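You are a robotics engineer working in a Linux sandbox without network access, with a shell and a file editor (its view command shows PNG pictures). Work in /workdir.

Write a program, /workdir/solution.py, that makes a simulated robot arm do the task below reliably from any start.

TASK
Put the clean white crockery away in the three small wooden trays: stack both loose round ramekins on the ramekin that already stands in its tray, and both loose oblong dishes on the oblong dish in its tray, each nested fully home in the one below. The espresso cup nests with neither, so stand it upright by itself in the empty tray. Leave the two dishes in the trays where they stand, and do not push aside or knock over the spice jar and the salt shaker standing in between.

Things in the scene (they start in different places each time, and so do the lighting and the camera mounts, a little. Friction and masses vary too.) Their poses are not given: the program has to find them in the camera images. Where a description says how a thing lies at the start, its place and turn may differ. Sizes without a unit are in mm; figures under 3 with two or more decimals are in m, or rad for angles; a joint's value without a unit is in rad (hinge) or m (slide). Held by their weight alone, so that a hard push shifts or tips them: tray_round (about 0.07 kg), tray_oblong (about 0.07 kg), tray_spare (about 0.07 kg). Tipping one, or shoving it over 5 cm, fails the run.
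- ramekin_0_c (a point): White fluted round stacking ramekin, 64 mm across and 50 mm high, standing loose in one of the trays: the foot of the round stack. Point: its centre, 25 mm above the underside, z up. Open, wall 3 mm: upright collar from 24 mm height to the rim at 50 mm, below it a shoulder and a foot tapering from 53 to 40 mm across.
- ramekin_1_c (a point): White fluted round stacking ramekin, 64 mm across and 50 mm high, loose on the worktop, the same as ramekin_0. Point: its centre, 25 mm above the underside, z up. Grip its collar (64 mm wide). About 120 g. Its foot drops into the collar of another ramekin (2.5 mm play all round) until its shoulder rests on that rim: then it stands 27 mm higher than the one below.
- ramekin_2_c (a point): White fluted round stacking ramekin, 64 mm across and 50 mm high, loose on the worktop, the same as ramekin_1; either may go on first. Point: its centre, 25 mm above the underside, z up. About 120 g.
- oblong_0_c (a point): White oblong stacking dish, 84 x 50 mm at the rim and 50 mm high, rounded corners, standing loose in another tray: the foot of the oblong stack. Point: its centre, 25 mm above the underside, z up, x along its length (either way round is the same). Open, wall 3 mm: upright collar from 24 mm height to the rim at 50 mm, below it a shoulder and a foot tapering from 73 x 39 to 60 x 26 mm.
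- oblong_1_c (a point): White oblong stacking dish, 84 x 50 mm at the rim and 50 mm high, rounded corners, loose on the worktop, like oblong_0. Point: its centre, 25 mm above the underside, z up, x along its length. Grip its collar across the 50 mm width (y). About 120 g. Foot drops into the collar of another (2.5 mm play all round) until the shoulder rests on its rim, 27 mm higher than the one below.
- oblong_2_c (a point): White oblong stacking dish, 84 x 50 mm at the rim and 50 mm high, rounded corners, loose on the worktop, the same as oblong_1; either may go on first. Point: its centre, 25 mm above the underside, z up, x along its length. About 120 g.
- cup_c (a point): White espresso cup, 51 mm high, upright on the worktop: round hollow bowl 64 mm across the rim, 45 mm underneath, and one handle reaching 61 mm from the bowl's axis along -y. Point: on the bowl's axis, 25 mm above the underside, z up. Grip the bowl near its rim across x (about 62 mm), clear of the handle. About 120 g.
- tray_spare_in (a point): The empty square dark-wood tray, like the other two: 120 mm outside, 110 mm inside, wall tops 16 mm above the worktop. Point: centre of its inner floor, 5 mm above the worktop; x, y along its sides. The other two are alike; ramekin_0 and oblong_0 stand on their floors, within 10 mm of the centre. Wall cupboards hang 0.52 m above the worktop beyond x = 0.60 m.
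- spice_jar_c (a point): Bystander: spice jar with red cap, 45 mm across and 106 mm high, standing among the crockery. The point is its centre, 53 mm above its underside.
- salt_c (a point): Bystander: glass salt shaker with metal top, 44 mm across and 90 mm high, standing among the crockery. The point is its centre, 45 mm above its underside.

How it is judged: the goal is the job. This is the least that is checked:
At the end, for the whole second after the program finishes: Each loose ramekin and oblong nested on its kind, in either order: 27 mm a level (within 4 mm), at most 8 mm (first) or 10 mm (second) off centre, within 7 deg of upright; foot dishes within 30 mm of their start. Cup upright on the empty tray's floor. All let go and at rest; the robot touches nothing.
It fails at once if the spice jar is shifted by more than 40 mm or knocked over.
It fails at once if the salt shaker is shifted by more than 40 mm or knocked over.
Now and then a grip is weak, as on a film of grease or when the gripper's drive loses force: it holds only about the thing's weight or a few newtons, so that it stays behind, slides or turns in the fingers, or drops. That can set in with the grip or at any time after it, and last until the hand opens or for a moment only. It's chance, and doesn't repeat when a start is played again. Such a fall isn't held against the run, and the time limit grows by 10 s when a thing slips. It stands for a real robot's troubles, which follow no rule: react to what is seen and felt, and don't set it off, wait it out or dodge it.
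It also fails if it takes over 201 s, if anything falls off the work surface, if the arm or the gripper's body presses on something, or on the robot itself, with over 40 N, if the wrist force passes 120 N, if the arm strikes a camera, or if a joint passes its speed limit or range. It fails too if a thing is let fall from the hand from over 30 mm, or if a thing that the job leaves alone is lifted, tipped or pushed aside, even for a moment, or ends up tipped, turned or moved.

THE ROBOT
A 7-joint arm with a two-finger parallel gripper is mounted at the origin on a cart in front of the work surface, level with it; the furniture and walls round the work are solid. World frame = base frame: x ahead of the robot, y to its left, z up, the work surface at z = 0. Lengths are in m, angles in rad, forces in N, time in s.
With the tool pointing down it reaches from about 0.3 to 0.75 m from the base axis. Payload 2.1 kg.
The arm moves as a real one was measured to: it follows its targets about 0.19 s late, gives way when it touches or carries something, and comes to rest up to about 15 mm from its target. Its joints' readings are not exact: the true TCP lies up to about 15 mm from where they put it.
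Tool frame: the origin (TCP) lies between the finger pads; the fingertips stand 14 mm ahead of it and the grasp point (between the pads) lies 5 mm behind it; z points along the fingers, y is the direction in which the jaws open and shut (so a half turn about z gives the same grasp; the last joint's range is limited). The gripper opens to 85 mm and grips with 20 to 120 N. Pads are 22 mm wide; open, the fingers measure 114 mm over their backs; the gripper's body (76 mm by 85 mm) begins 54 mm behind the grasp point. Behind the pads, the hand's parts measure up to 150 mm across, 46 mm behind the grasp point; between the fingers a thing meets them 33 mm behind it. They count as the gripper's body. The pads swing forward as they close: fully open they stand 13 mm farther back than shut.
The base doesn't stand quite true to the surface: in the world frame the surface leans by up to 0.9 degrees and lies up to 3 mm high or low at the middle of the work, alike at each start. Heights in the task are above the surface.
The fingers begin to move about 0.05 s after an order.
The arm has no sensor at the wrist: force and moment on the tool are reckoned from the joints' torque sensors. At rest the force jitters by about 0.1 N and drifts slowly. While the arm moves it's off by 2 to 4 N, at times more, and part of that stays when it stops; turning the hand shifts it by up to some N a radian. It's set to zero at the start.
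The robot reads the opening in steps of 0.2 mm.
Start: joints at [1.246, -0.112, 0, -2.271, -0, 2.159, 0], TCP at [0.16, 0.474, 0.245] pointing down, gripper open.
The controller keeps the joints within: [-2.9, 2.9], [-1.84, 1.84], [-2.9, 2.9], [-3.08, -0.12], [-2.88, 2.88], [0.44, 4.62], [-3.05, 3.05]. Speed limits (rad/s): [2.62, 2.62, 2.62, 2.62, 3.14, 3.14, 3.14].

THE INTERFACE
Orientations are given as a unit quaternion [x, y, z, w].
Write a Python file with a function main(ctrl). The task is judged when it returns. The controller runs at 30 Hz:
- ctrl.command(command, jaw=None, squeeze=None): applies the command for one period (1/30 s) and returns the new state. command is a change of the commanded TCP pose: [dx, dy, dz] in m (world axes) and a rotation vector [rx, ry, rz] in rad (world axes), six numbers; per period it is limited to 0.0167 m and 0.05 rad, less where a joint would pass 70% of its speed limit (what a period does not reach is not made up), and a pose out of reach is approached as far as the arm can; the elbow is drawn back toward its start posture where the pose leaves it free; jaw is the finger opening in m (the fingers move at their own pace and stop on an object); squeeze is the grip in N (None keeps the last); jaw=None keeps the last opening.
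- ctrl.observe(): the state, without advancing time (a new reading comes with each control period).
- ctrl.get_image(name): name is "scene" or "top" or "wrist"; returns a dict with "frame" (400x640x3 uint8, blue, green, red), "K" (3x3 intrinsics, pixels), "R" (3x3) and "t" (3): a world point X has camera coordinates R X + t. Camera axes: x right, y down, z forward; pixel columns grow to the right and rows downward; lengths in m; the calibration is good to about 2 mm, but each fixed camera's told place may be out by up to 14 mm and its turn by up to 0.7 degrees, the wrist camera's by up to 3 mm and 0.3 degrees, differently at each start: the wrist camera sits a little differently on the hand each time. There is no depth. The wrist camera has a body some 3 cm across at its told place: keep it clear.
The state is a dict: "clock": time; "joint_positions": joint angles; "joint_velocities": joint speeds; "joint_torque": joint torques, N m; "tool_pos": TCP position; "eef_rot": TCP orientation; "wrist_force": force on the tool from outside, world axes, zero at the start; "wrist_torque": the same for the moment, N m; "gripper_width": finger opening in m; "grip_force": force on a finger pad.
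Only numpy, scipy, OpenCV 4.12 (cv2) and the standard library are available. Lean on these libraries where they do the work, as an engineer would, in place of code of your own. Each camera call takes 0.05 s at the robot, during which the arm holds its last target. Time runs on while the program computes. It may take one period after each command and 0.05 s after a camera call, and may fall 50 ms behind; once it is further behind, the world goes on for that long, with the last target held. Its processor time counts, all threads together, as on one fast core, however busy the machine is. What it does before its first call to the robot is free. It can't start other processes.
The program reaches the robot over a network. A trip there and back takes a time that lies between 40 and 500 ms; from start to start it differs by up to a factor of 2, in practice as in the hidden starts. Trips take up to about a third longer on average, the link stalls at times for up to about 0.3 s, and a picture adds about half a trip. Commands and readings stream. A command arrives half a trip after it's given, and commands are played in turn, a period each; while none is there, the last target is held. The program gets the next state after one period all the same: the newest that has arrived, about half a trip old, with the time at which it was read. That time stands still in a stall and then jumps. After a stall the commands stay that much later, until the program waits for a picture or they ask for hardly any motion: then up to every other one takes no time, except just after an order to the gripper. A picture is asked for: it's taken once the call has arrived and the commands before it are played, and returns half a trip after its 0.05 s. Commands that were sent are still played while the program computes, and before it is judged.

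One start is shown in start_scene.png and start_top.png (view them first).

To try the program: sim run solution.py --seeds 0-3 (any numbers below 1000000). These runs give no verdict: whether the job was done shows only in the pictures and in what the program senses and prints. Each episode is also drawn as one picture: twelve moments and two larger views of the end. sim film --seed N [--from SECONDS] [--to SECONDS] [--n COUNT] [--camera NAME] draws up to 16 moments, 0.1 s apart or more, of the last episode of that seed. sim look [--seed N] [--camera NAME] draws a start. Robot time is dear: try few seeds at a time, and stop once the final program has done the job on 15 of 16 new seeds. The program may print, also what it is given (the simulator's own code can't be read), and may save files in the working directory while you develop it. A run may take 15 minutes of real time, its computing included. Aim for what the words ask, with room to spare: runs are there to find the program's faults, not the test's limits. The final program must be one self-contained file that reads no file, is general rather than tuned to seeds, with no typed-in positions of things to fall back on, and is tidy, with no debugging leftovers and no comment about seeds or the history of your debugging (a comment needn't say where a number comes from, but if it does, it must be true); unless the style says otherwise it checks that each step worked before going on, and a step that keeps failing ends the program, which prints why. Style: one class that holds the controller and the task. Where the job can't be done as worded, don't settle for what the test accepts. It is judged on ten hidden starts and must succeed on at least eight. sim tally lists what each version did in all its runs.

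View /workdir/start_scene.png

View /workdir/start_top.png

```bash
cd /workdir; ls -la; sim --help; sim run --help; sim look --help; sim film --help; nproc; python3 -V
```

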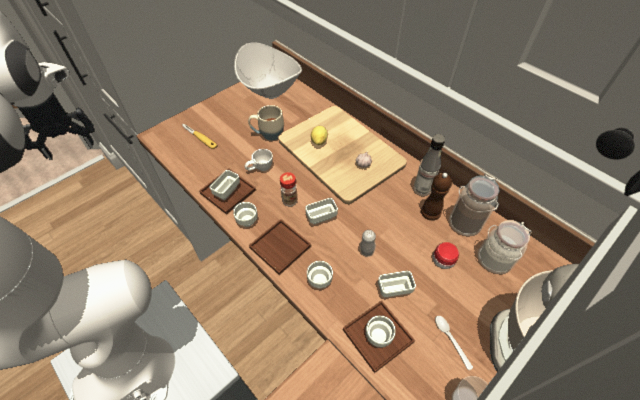

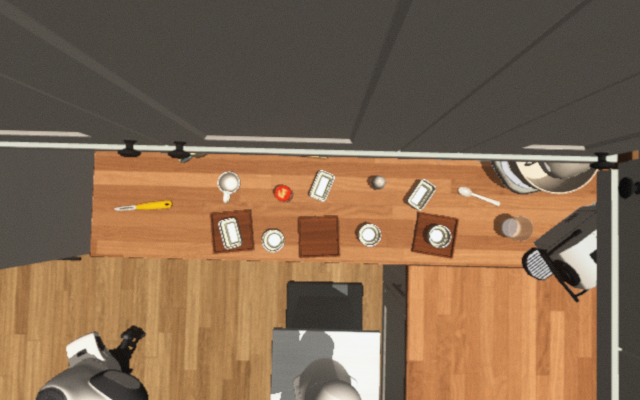

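```text
total 824
drwxr-xr-x  3 agent agent   4096 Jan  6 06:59 .
drwxr-xr-x 23 root  root    4096 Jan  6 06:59 ..
drwxr-xr-x  2 agent agent   4096 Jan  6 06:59 pics
-rw-r--r--  1 agent agent 441886 Jan  1  1970 start_scene.png
-rw-r--r--  1 agent agent 385992 Jan  1  1970 start_top.png
usage: sim [-h] {run,look,film,tally} ...

positional arguments:
  {run,look,film,tally}

options:
  -h, --help            show this help message and exit
usage: sim run [-h] [--seeds SEEDS] [--film] program

positional arguments:
  program

options:
  -h, --help     show this help message and exit
  --seeds SEEDS
  --film
usage: sim look [-h] [--seed SEED] [--camera CAMERA]

options:
  -h, --help       show this help message and exit
  --seed SEED
  --camera CAMERA
usage: sim film [-h] [--seed SEED] [--from START] [--to STOP] [--n N]
                [--camera CAMERA]

options:
  -h, --help       show this help message and exit
  --seed SEED
  --from START
  --to STOP
  --n N
  --camera CAMERA
4
Python 3.13.15
```

```bash
cd /workdir; for s in 1 2 3 4 5 6; do sim look --seed $s --camera top; done; sim look --seed 1 --camera wrist;  sim look --seed 1; ls -la pics; python3 -c "import cv2,scipy,numpy;print(cv2.__version__,scipy.__version__,numpy.__version__)"; python3 -c "import matplotlib"
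```

```text
picture: /workdir/pics/look_1.png
picture: /workdir/pics/look_2.png
picture: /workdir/pics/look_3.png
picture: /workdir/pics/look_4.png
picture: /workdir/pics/look_5.png
picture: /workdir/pics/look_6.png
picture: /workdir/pics/look_7.png
picture: /workdir/pics/look_8.png
total 3064
drwxr-xr-x 2 agent agent   4096 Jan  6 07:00 .
drwxr-xr-x 3 agent agent   4096 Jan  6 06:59 ..
-rw-r--r-- 1 agent agent 386754 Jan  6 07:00 look_1.png
-rw-r--r-- 1 agent agent 396533 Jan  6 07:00 look_2.png
-rw-r--r-- 1 agent agent 386479 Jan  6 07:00 look_3.png
-rw-r--r-- 1 agent agent 385683 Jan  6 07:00 look_4.png
-rw-r--r-- 1 agent agent 389929 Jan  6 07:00 look_5.png
-rw-r--r-- 1 agent agent 385975 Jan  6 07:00 look_6.png
-rw-r--r-- 1 agent agent 341308 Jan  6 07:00 look_7.png
-rw-r--r-- 1 agent agent 437160 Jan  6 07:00 look_8.png
4.12.0 1.16.1 2.3.5
Traceback (most recent call last):
  File "<string>", line 1, in <module>
    import matplotlib
ModuleNotFoundError: No module named 'matplotlib'
```

```bash
cd /workdir; python3 -c "
import cv2,numpy as np
ims=[cv2.resize(cv2.imread(f'pics/look_{i}.png')[135:285,170:490],None,fx=2.5,fy=2.5,interpolation=cv2.INTER_CUBIC) for i in range(1,7)]
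print(cv2.imread('pics/look_1.png').shape)
cv2.imwrite('m.png',np.vstack([np.hstack(ims[i:i+2]) for i in (0,2,4)]))"
```

View /workdir/m.png

View /workdir/pics/look_7.png

```text
(400, 640, 3)
```

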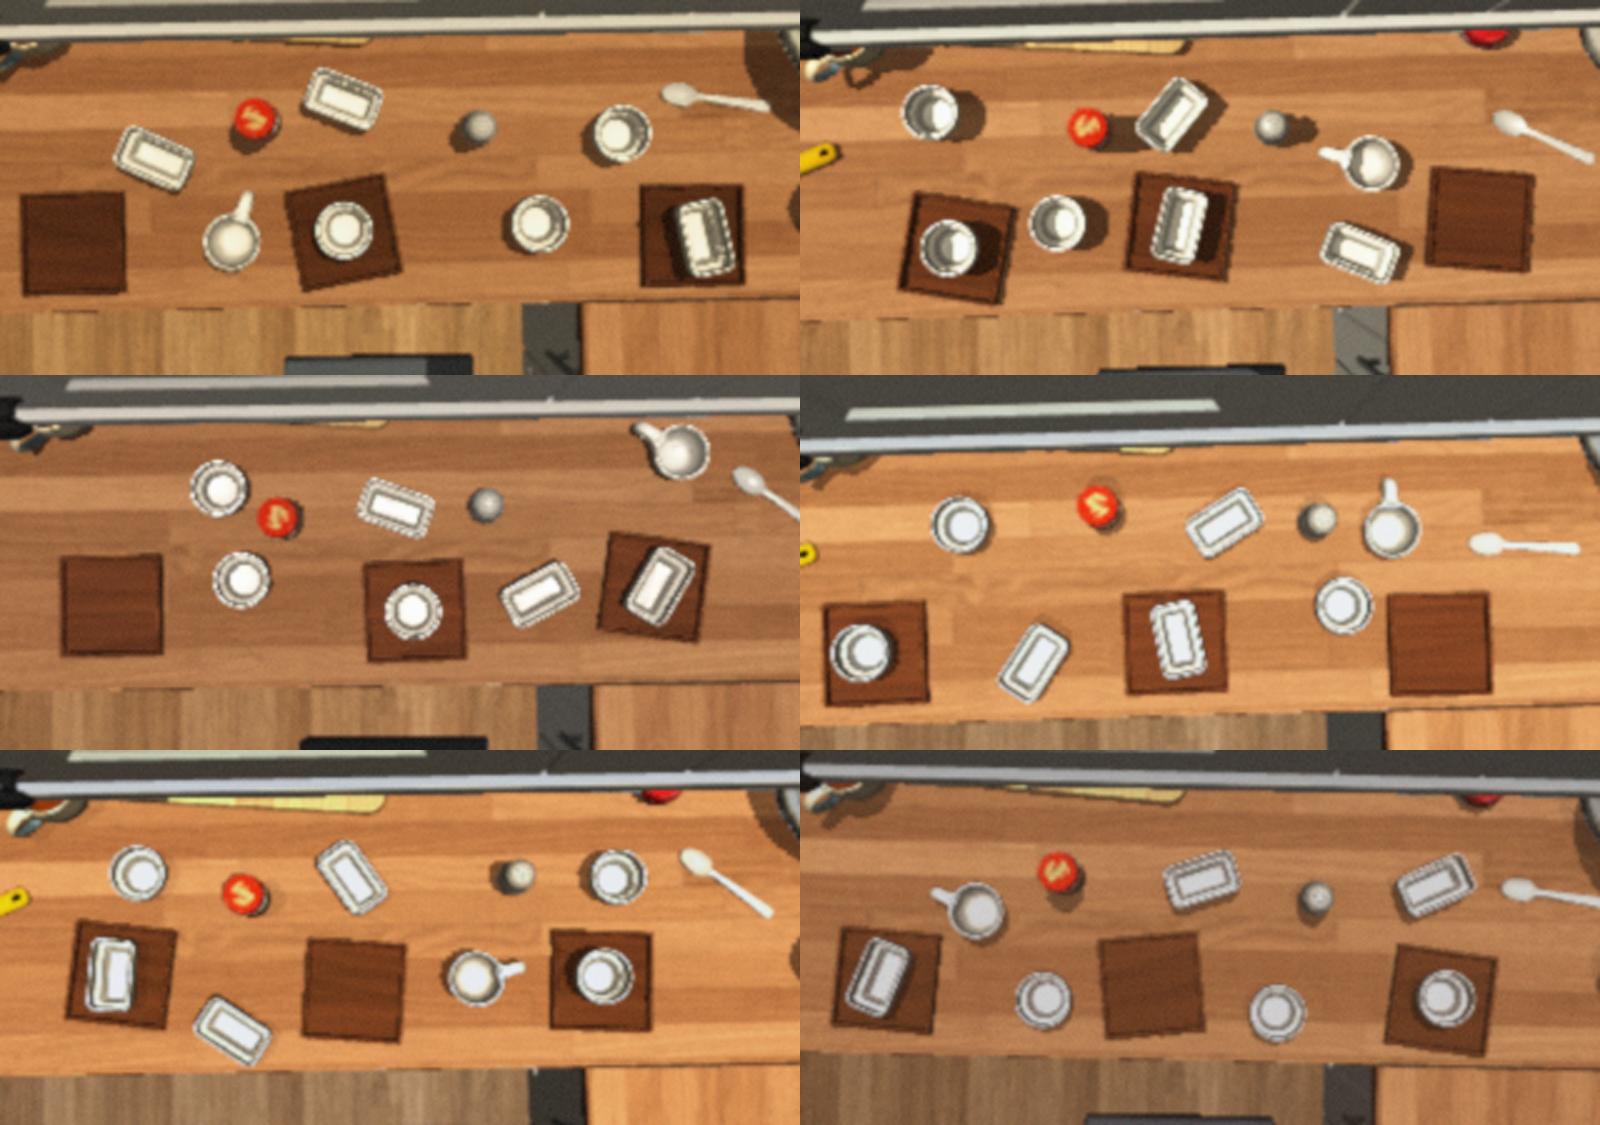

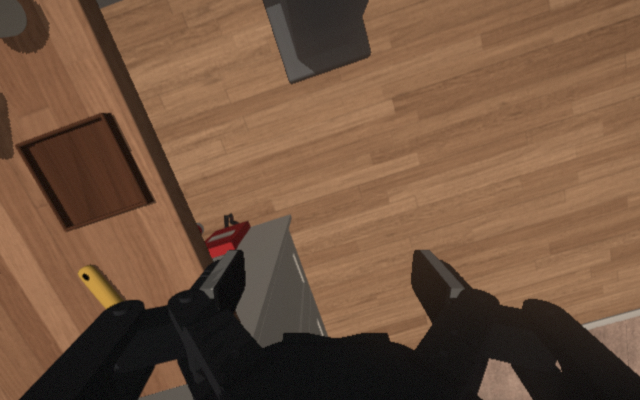

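```bash
cd /workdir; mkdir -p d; cat > probe0.py <<'E'
import numpy as np, pickle, time
from scipy.spatial.transform import Rotation as Ro
np.set_printoptions(precision=4,suppress=True)
def main(ctrl):
    s=ctrl.observe(); print(s)
    out={}
    for n in ['top','scene','wrist']:
        im=ctrl.get_image(n); out[n]=im; print(n,list(im.keys()),im['K'],im['R'],-im['R'].T@im['t'], ctrl.observe()['clock'])
    R=Ro.from_quat(s['eef_rot']).as_matrix(); im=out['wrist']
    print('R',R,'cam in tool',R.T@(-im['R'].T@im['t']-s['tool_pos']),R.T@im['R'].T)
    out['s']=s
    pickle.dump(out,open('/workdir/d/p0_%d.pkl'%(time.time()*1000),'wb'))
E
sim run probe0.py --seeds 1; ls d
```

```text
seed 1: ran (2.68 s)
  peaks (forces smoothed over 0.04 s; joint_speed as a share of its limit): {'wrist_N': 0.04, 'joint_speed': 0.0}
  printed:
    {'clock': 0.0, 'joint_positions': array([ 1.246 , -0.1122, -0.0002, -2.2703,  0.    ,  2.1592, -0.    ]), 'joint_velocities': array([-0.0032, -0.0005,  0.0042,  0.003 ,  0.0024,  0.0032,  0.0012]), 'joint_torque': array([  0.1004, -26.627 ,   0.052 ,  22.6379,   0.6856,   2.3111,
             0.0265]), 'tool_pos': array([0.1598, 0.4741, 0.2458]), 'eef_rot': array([ 0.8122,  0.5834,  0.0004, -0.0003]), 'wrist_force': array([0., 0., 0.]), 'wrist_torque': array([ 0.0056, -0.0128,  0.0038]), 'grip_force': 0.0, 'gripper_width': 0.085511}
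    top ['frame', 'K', 'R', 't'] [[464.545    0.     322.0483]
     [  0.     464.545  192.8297]
     [  0.       0.       1.    ]] [[-0.019  -0.9998 -0.0031]
     [-0.9992  0.0191 -0.0346]
     [ 0.0346  0.0024 -0.9994]] [0.4825 0.0103 1.3709] 0.3083
    scene ['frame', 'K', 'R', 't'] [[395.3076   0.     317.2902]
     [  0.     395.3076 202.7446]
     [  0.       0.       1.    ]] [[ 0.7461 -0.6658 -0.0026]
     [-0.5339 -0.5959 -0.5999]
     [ 0.3978  0.449  -0.8001]] [ 0.1579 -0.4589  0.91  ] 0.775
    wrist ['frame', 'K', 'R', 't'] [[279.1193   0.     318.2958]
     [  0.     279.1193 203.11  ]
     [  0.       0.       1.    ]] [[-0.9475  0.3198 -0.0013]
     [ 0.3076  0.9126  0.2694]
     [ 0.0873  0.2549 -0.963 ]] [0.1448 0.4088 0.3748] 1.2583
    R [[ 0.3193  0.9476  0.0003]
     [ 0.9476 -0.3193  0.0011]
     [ 0.0011 -0.     -1.    ]] cam in tool [-0.0664  0.0067 -0.1291] [[ 0.0004  0.9633  0.2684]
     [-1.      0.0001  0.0014]
     [ 0.0013 -0.2684  0.9633]]
1 run
p0_1799218869004.pkl
```

```bash
cd /workdir; cat > t0.py <<'E'
import pickle,glob,cv2,numpy as np
d=pickle.load(open(glob.glob('d/p0*')[0],'rb'))
im=d['top']
def ortho(im,z,res=0.001):
    xs=np.arange(0.68,0.28,-res); ys=np.arange(0.55,-0.55,-res)
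    X,Y=np.meshgrid(xs,ys,indexing='ij')
    P=np.stack([X,Y,np.full_like(X,z)],-1)@im['R'].T+im['t']; P=P@im['K'].T
    return cv2.remap(im['frame'],(P[...,0]/P[...,2]).astype('f'),(P[...,1]/P[...,2]).astype('f'),cv2.INTER_CUBIC)
o=ortho(im,.05); h=cv2.cvtColor(o,cv2.COLOR_BGR2HSV)
cv2.imwrite('m.png',np.vstack([o,cv2.cvtColor(h[...,1],8),ortho(d['scene'],.05)]))
m=((h[...,1]<90)&(h[...,2]>90)).astype('u1')
for c in cv2.findContours(m,0,1)[0]:
    if cv2.contourArea(c)>800:
        (u,v),wh,a=cv2.minAreaRect(c); print(round(.68-v/1000,3),round(.55-u/1000,3),np.round(wh),a)
E
python3 t0.py
```

View /workdir/m.png

```text
0.417 -0.353 [88. 55.] 78.9964599609375
0.432 0.058 [66. 66.] 90.0
0.436 -0.165 [66. 64.] 45.0
0.429 0.178 [63. 87.] 48.69138717651367
0.458 -0.497 [51. 47.] 41.987213134765625
0.519 0.273 [88. 53.] 24.775142669677734
0.548 -0.1 [34. 33.] 23.198591232299805
0.537 -0.261 [64. 66.] 68.19859313964844
0.571 -0.368 [125.  26.] 12.8580904006958
0.583 0.056 [85. 53.] 22.47943687438965
0.668 0.513 [22. 75.] 86.09950256347656
0.623 -0.047 [1007.  119.] 0.9710219502449036
```

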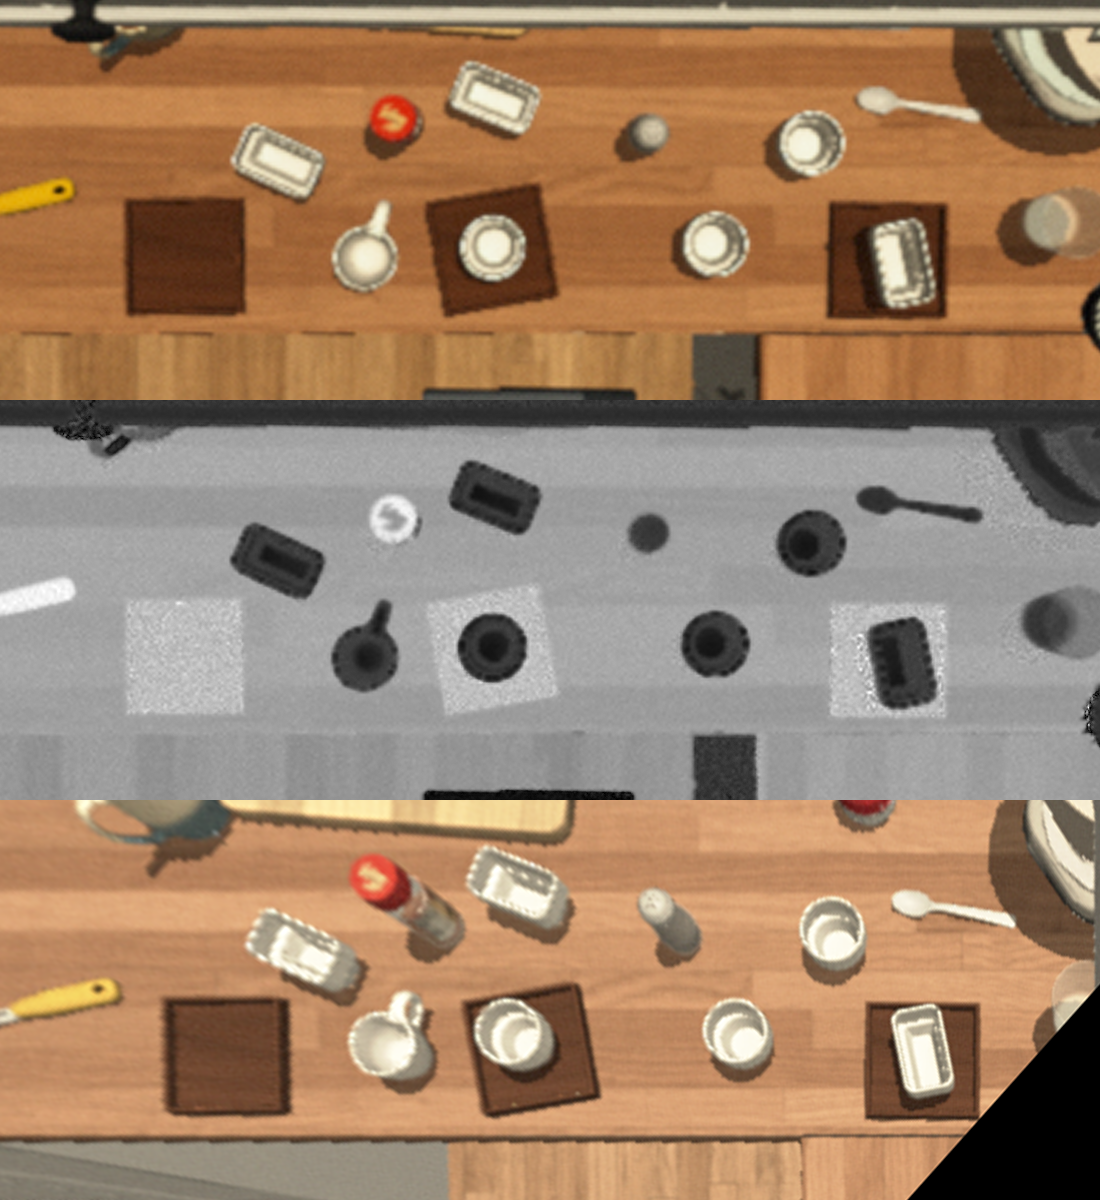

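```bash
cd /workdir; cat > probe1.py <<'E'
import numpy as np, pickle, time
from scipy.spatial.transform import Rotation as Ro
np.set_printoptions(precision=4,suppress=True)
def down(y): 
    c,s=np.cos(y),np.sin(y); return Ro.from_matrix([[c,s,0],[s,-c,0],[0,0,-1]])
def main(ctrl):
    s=ctrl.observe(); P=s['tool_pos'].copy(); R=Ro.from_quat(s['eef_rot'])
    log=[];ims=[]
    def step(d,**k):
        s=ctrl.command(d,**k); log.append((P.copy(),R.as_quat(),s)); return s
    def move(p,y,v=0.2):
        nonlocal P,R
        dp=np.array(p)-P; dr=(down(y)*R.inv()).as_rotvec()
        n=int(30*max(1.5*np.linalg.norm(dp)/v,1.5*np.linalg.norm(dr)/1.0,0.4))
        u=np.linspace(0,1,n+1); u=np.diff(3*u*u-2*u**3)
        for w in u:
            P=P+dp*w; R=Ro.from_rotvec(dr*w)*R
            step(np.r_[dp*w,dr*w])
    def wait(t,**k):
        for i in range(int(t*30)): s=step(np.zeros(6),**k)
    def look(tag):
        wait(.6); im=ctrl.get_image('wrist'); s=step(np.zeros(6)); ims.append((tag,im,s))
        print(tag,round(s['clock'],2),P,(s['tool_pos']-P)*1000,np.degrees((Ro.from_quat(s['eef_rot'])*R.inv()).as_rotvec()),s['wrist_force'],s['gripper_width'])
    move([.45,.33,.18],0); look('a')
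    move([.45,.05,.18],0); look('b')
    move([.45,-.3,.18],0); look('c')
    move([.44,-.165,.18],0); look('d')
    move([.44,-.165,.11],0); look('e')
    move([.44,-.165,.15],1.2); look('f')
    move([.44,-.165,.15],-1.2); look('g')
    move([.44,-.165,.15],0); look('h')
    for i in range(4):
        move(P+[.002,.002,-.002],0); look('i')
    for i in range(4):
        move(P-[.002,.002,-.002],0); look('j')
    move([.43,.178,.15],0); look('k')
    wait(1,jaw=0.0); look('l')
    pickle.dump((log,ims),open('/workdir/d/p1.pkl','wb'))
E
sim run probe1.py --seeds 1; python3 -c "
import pickle,cv2,numpy as np
log,ims=pickle.load(open('d/p1.pkl','rb'))
f=[ims[i][1]['frame'] for i in (0,1,2,4,5,6,16,17)]
cv2.imwrite('m.png',np.vstack([np.hstack(f[i:i+2]) for i in range(0,8,2)]))"
```

View /workdir/m.png

```text
seed 1: ran (44.08 s)
  peaks (forces smoothed over 0.04 s; joint_speed as a share of its limit): {'wrist_N': 1.21, 'joint_speed': 0.32}
  printed:
    a 3.46 [0.45 0.33 0.18] [-3.5486 -8.0945 -0.3839] [-0.969   0.046   1.1334] [-5.1506  1.2615  0.0446] 0.085511
    b 6.66 [0.45 0.05 0.18] [ 3.0085  1.9755 -3.2276] [ 0.0315  1.2485 -1.0239] [-4.977   2.132   0.1352] 0.085511
    c 10.39 [ 0.45 -0.3   0.18] [-2.2923  0.4614 -1.6917] [-1.1591 -0.1864 -0.2918] [-4.8967  0.8411  0.9023] 0.085511
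    d 12.52 [ 0.44  -0.165  0.18 ] [ 4.1635  1.1087 -3.2242] [1.101  0.8048 0.61  ] [-2.6511 -1.5335 -0.6455] 0.085511
    e 14.12 [ 0.44  -0.165  0.11 ] [-2.554   1.6454 -3.0238] [0.4564 0.7202 0.5548] [-3.0635  1.5023  0.9222] 0.085511
    f 17.08 [ 0.44  -0.165  0.15 ] [ 2.8039  2.5253 -7.5961] [ 0.2717 -0.476  -1.01  ] [-0.8658 -0.06   -1.031 ] 0.085511
    g 21.82 [ 0.44  -0.165  0.15 ] [ 1.7097  0.405  -7.6645] [ 0.2183 -0.3896  0.8254] [-4.1649  3.3995 -0.1748] 0.085511
    h 24.73 [ 0.44  -0.165  0.15 ] [ 2.1144  0.9261 -7.5006] [ 0.2305 -0.4108 -1.0551] [-3.5861  1.1172 -0.98  ] 0.085511
    i 26.23 [ 0.442 -0.163  0.148] [ 0.7288  0.5575 -5.4875] [ 0.2297 -0.4125 -0.8397] [-3.7007  0.5032 -1.067 ] 0.085511
    i 27.7 [ 0.444 -0.161  0.146] [-0.6719  0.227  -3.4964] [ 0.2313 -0.411  -0.625 ] [-3.7176 -0.4109 -1.4264] 0.085511
    i 29.18 [ 0.446 -0.159  0.144] [-2.0108  0.0271 -1.4868] [ 0.2309 -0.4116 -0.3896] [-3.7383 -1.1369 -1.2443] 0.085511
    i 30.71 [ 0.448 -0.157  0.142] [-3.6157  0.0408 -0.2247] [ 0.2627 -0.3264 -0.1447] [-3.9919 -0.8693 -0.725 ] 0.085511
    j 32.21 [ 0.446 -0.159  0.144] [-1.6158  2.0481 -2.2342] [ 0.2632 -0.3251 -0.1442] [-4.024  -0.9011 -0.7628] 0.085511
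    j 33.73 [ 0.444 -0.161  0.146] [ 0.1236  3.2841 -4.2241] [ 0.2649 -0.3282 -0.2442] [-4.3819 -0.4544 -0.5959] 0.085511
    j 35.2 [ 0.442 -0.163  0.148] [ 1.7015  3.5575 -6.0837] [ 0.2625 -0.3499 -0.4596] [-4.3678  0.3089 -0.0105] 0.085511
    j 36.7 [ 0.44  -0.165  0.15 ] [ 3.4652  3.9096 -7.6016] [ 0.2469 -0.4103 -0.6622] [-4.8997  1.0704  0.2518] 0.085511
    k 40.43 [0.43  0.178 0.15 ] [-1.6607 -3.8899 -1.1137] [ 0.1468 -0.5868  0.7431] [-4.6557  0.7322 -0.1042] 0.085511
    l 42.51 [0.43  0.178 0.15 ] [-2.0957 -2.7102 -1.0342] [ 0.5184 -0.4488  0.6149] [-4.3264  0.7234  0.342 ] 0.0
seed 1 drawn, picture: /workdir/pics/film_2_1.png
1 run
```

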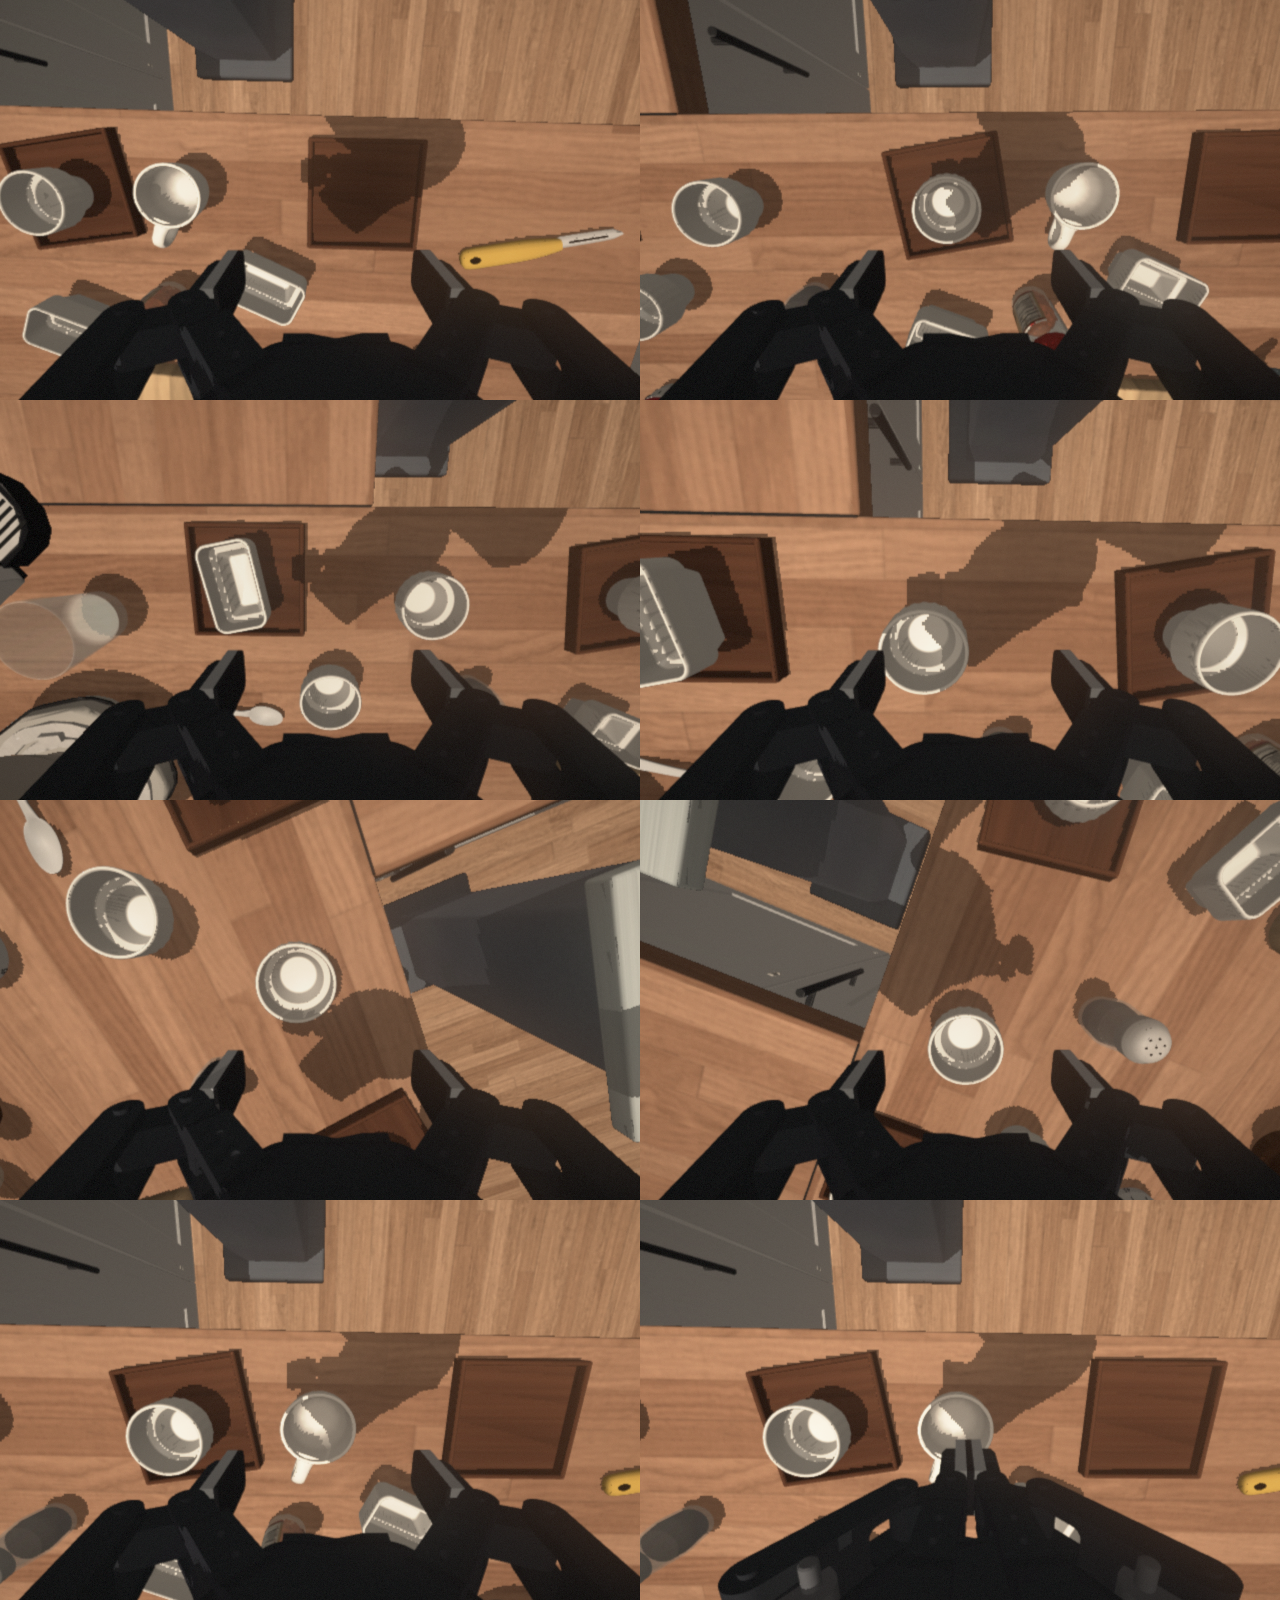

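```bash
cd /workdir; cat > kin.py <<'E'
import numpy as np
DH=[(0,.333,0),(0,0,-np.pi/2),(0,.316,np.pi/2),(.0825,0,np.pi/2),(-.0825,.384,-np.pi/2),(0,0,np.pi/2),(.088,0,np.pi/2)]
def fk(q):
    T=np.eye(4);o=[];z=[]
    for (a,d,al),t in zip(DH,q):
        c,s,ca,sa=np.cos(t),np.sin(t),np.cos(al),np.sin(al)
        T=T@np.array([[c,-s,0,a],[s*ca,c*ca,-sa,-sa*d],[s*sa,c*sa,ca,ca*d],[0,0,0,1]])
        o.append(T[:3,3]);z.append(T[:3,2])
    return T,np.array(o),np.array(z)
def jac(q,p):
    T,o,z=fk(q); return np.vstack([np.cross(z,p-o).T,z.T])
E
cat > plot.py <<'E'
import cv2,numpy as np
def plot(t,series,fn,W=1500,H=170):
    out=[]
    for name,Y in series:
        Y=np.asarray(Y).reshape(len(t),-1); im=np.full((H,W,3),255,'u1'); lo,hi=Y.min(),Y.max()+1e-9
        X=(t-t[0])/(t[-1]-t[0])*(W-1)
        for s in range(int(t[0])+1,int(t[-1])+1):
            x=int((s-t[0])/(t[-1]-t[0])*(W-1)); cv2.line(im,(x,0),(x,H),(230,)*3)
            if s%2==0: cv2.putText(im,str(s),(x,H-3),0,.35,(0,0,0))
        y0=int((hi)/(hi-lo)*(H-1)); cv2.line(im,(0,y0),(W,y0),(150,)*3)
        for y,c in zip(Y.T,[(0,0,255),(0,160,0),(255,0,0),(0,0,0),(255,0,255),(0,180,220),(200,200,0)]):
            cv2.polylines(im,[np.c_[X,(hi-y)/(hi-lo)*(H-1)].astype('i')],False,c,1,cv2.LINE_AA)
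        cv2.putText(im,f'{name} {lo:.3g}..{hi:.3g}',(5,14),0,.5,(0,0,0)); im[-1]=0; out.append(im)
    cv2.imwrite(fn,np.vstack(out))
E
cat > a1.py <<'E'
import pickle,numpy as np
from kin import *
from plot import plot
from scipy.spatial.transform import Rotation as Ro
np.set_printoptions(precision=4,suppress=True,linewidth=150)
log,ims=pickle.load(open('d/p1.pkl','rb'))
for i in (0,200,500,900):
    s=log[i][2]; T,_,_=fk(s['joint_positions']); print(T[:3,:3].T@(s['tool_pos']-T[:3,3]),Ro.from_matrix(T[:3,:3].T@Ro.from_quat(s['eef_rot']).as_matrix()).as_rotvec(),s['joint_positions'])
for tag,im,s in ims[:8]:
    R=Ro.from_quat(s['eef_rot']).as_matrix()
    print(tag,R.T@(-im['R'].T@im['t']-s['tool_pos']),Ro.from_matrix(R.T@im['R'].T).as_rotvec())
t=np.array([l[2]['clock'] for l in log]); print(np.round(np.diff(t)[:130],3))
P=np.array([l[0] for l in log]);p=np.array([l[2]['tool_pos'] for l in log])
er=np.array([(Ro.from_quat(l[2]['eef_rot'])*Ro.from_quat(l[1]).inv()).as_rotvec() for l in log])
g=lambda k:np.array([l[2][k] for l in log])
plot(t,[('e',np.clip((p-P)*1e3,-15,15)),('er',np.clip(np.degrees(er),-2,2)),('qd',np.clip(g('joint_velocities'),-.2,.2)),('F',g('wrist_force')),('z',np.c_[P[:,2],p[:,2]]),('y',np.c_[P[:,1],p[:,1]])],'m.png',H=200)
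E
python3 a1.py
```

View /workdir/m.png

```text
[-0.     -0.      0.2664] [ 0. -0. -0.] [ 1.246  -0.1122 -0.0002 -2.2703  0.      2.1592 -0.    ]
[-0.     -0.      0.2664] [ 0. -0. -0.] [ 0.2858 -0.128  -0.2161 -2.4786 -0.035   2.3306  0.1135]
[ 0.     -0.      0.2664] [0. 0. 0.] [-0.3582 -0.0286 -0.     -2.4778  0.01    2.4555 -0.2373]
[ 0.     -0.      0.2664] [0. 0. 0.] [-0.3391 -0.0325  0.0129 -2.478   0.01    2.4492 -0.3389]
a [-0.0666  0.0066 -0.1291] [-0.2156  0.2122 -1.5609]
b [-0.0664  0.0064 -0.129 ] [-0.2129  0.213  -1.5595]
c [-0.0664  0.0065 -0.1292] [-0.2147  0.2109 -1.5608]
d [-0.0664  0.0066 -0.1291] [-0.2143  0.2122 -1.5603]
e [-0.0665  0.0067 -0.1291] [-0.2143  0.2121 -1.56  ]
f [-0.0664  0.0067 -0.1291] [-0.2144  0.2122 -1.5597]
g [-0.0664  0.0067 -0.1291] [-0.2143  0.2123 -1.5602]
h [-0.0664  0.0067 -0.1291] [-0.2144  0.2122 -1.5598]
[0.    0.    0.    0.025 0.033 0.05  0.033 0.033 0.033 0.033 0.033 0.033 0.033 0.017 0.033 0.05  0.033 0.017 0.017 0.033 0.05  0.033 0.025 0.033
 0.058 0.033 0.    0.017 0.033 0.083 0.025 0.033 0.042 0.033 0.017 0.017 0.033 0.067 0.033 0.033 0.033 0.017 0.033 0.05  0.033 0.033 0.025 0.
 0.075 0.017 0.033 0.033 0.042 0.033 0.008 0.033 0.067 0.033 0.033 0.033 0.017 0.033 0.033 0.033 0.05  0.033 0.033 0.033 0.033 0.033 0.025 0.008
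 0.033 0.025 0.025 0.033 0.083 0.033 0.033 0.033 0.033 0.025 0.033 0.042 0.033 0.033 0.033 0.033 0.033 0.033 0.033 0.517 0.025 0.033 0.042 0.033
 0.025 0.033 0.033 0.025 0.033 0.042 0.033 0.042 0.033 0.033 0.033 0.025 0.033 0.033 0.033 0.042 0.033 0.025 0.025 0.033 0.042 0.033 0.033 0.033
 0.033 0.033 0.042 0.033 0.025 0.033 0.042 0.033 0.033 0.033]
```

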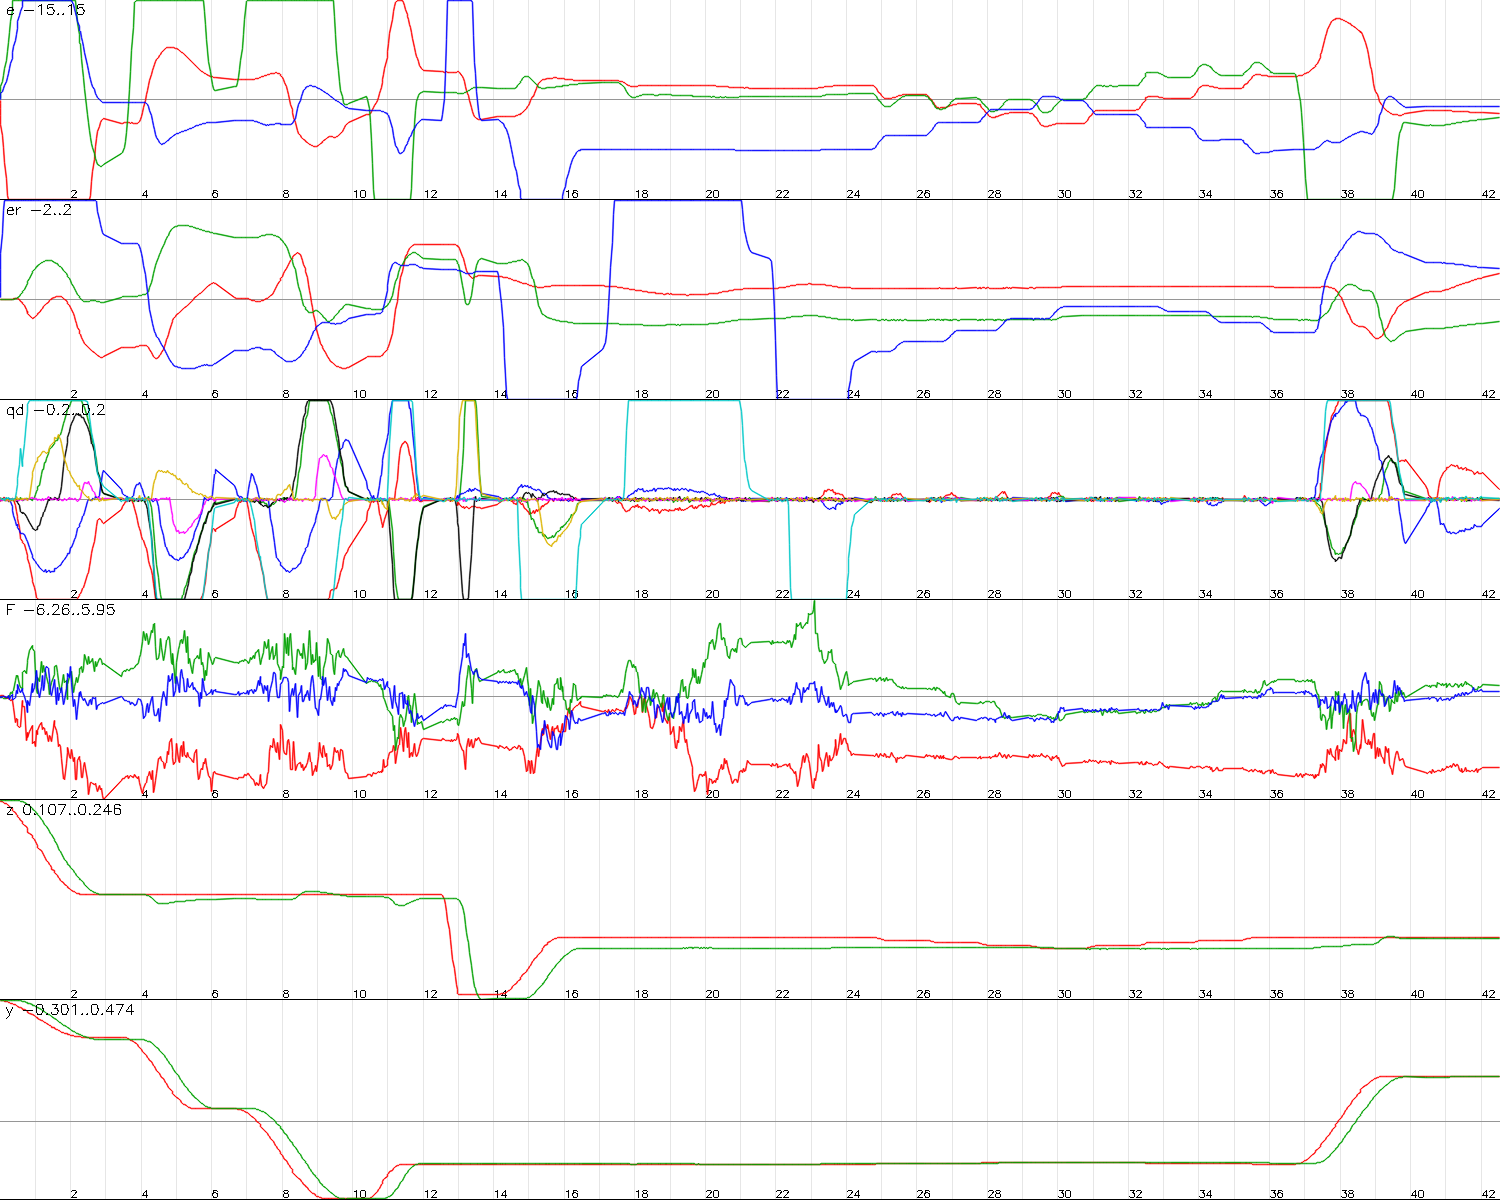

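```bash
cd /workdir; cat >> a1.py <<'E'
q=g('joint_positions');qd=g('joint_velocities')
E_=[];
D=7
for i in range(len(t)):
    j=max(i-D,0)
    J=jac(q[i],p[i]); e=np.r_[P[j]-p[i],(Ro.from_quat(log[j][1])*Ro.from_quat(log[i][2]['eef_rot']).inv()).as_rotvec()]
    E_.append(np.linalg.pinv(J)@e)
E_=np.array(E_)
plot(t,[(f'q{k+1}',np.c_[np.clip(E_[:,k]*1e3,-25,25),np.clip(qd[:,k]*200,-10,10)]) for k in range(7)]+[('q3',q[:,2])],'m.png')
E
python3 a1.py >/dev/null
```

View /workdir/m.png

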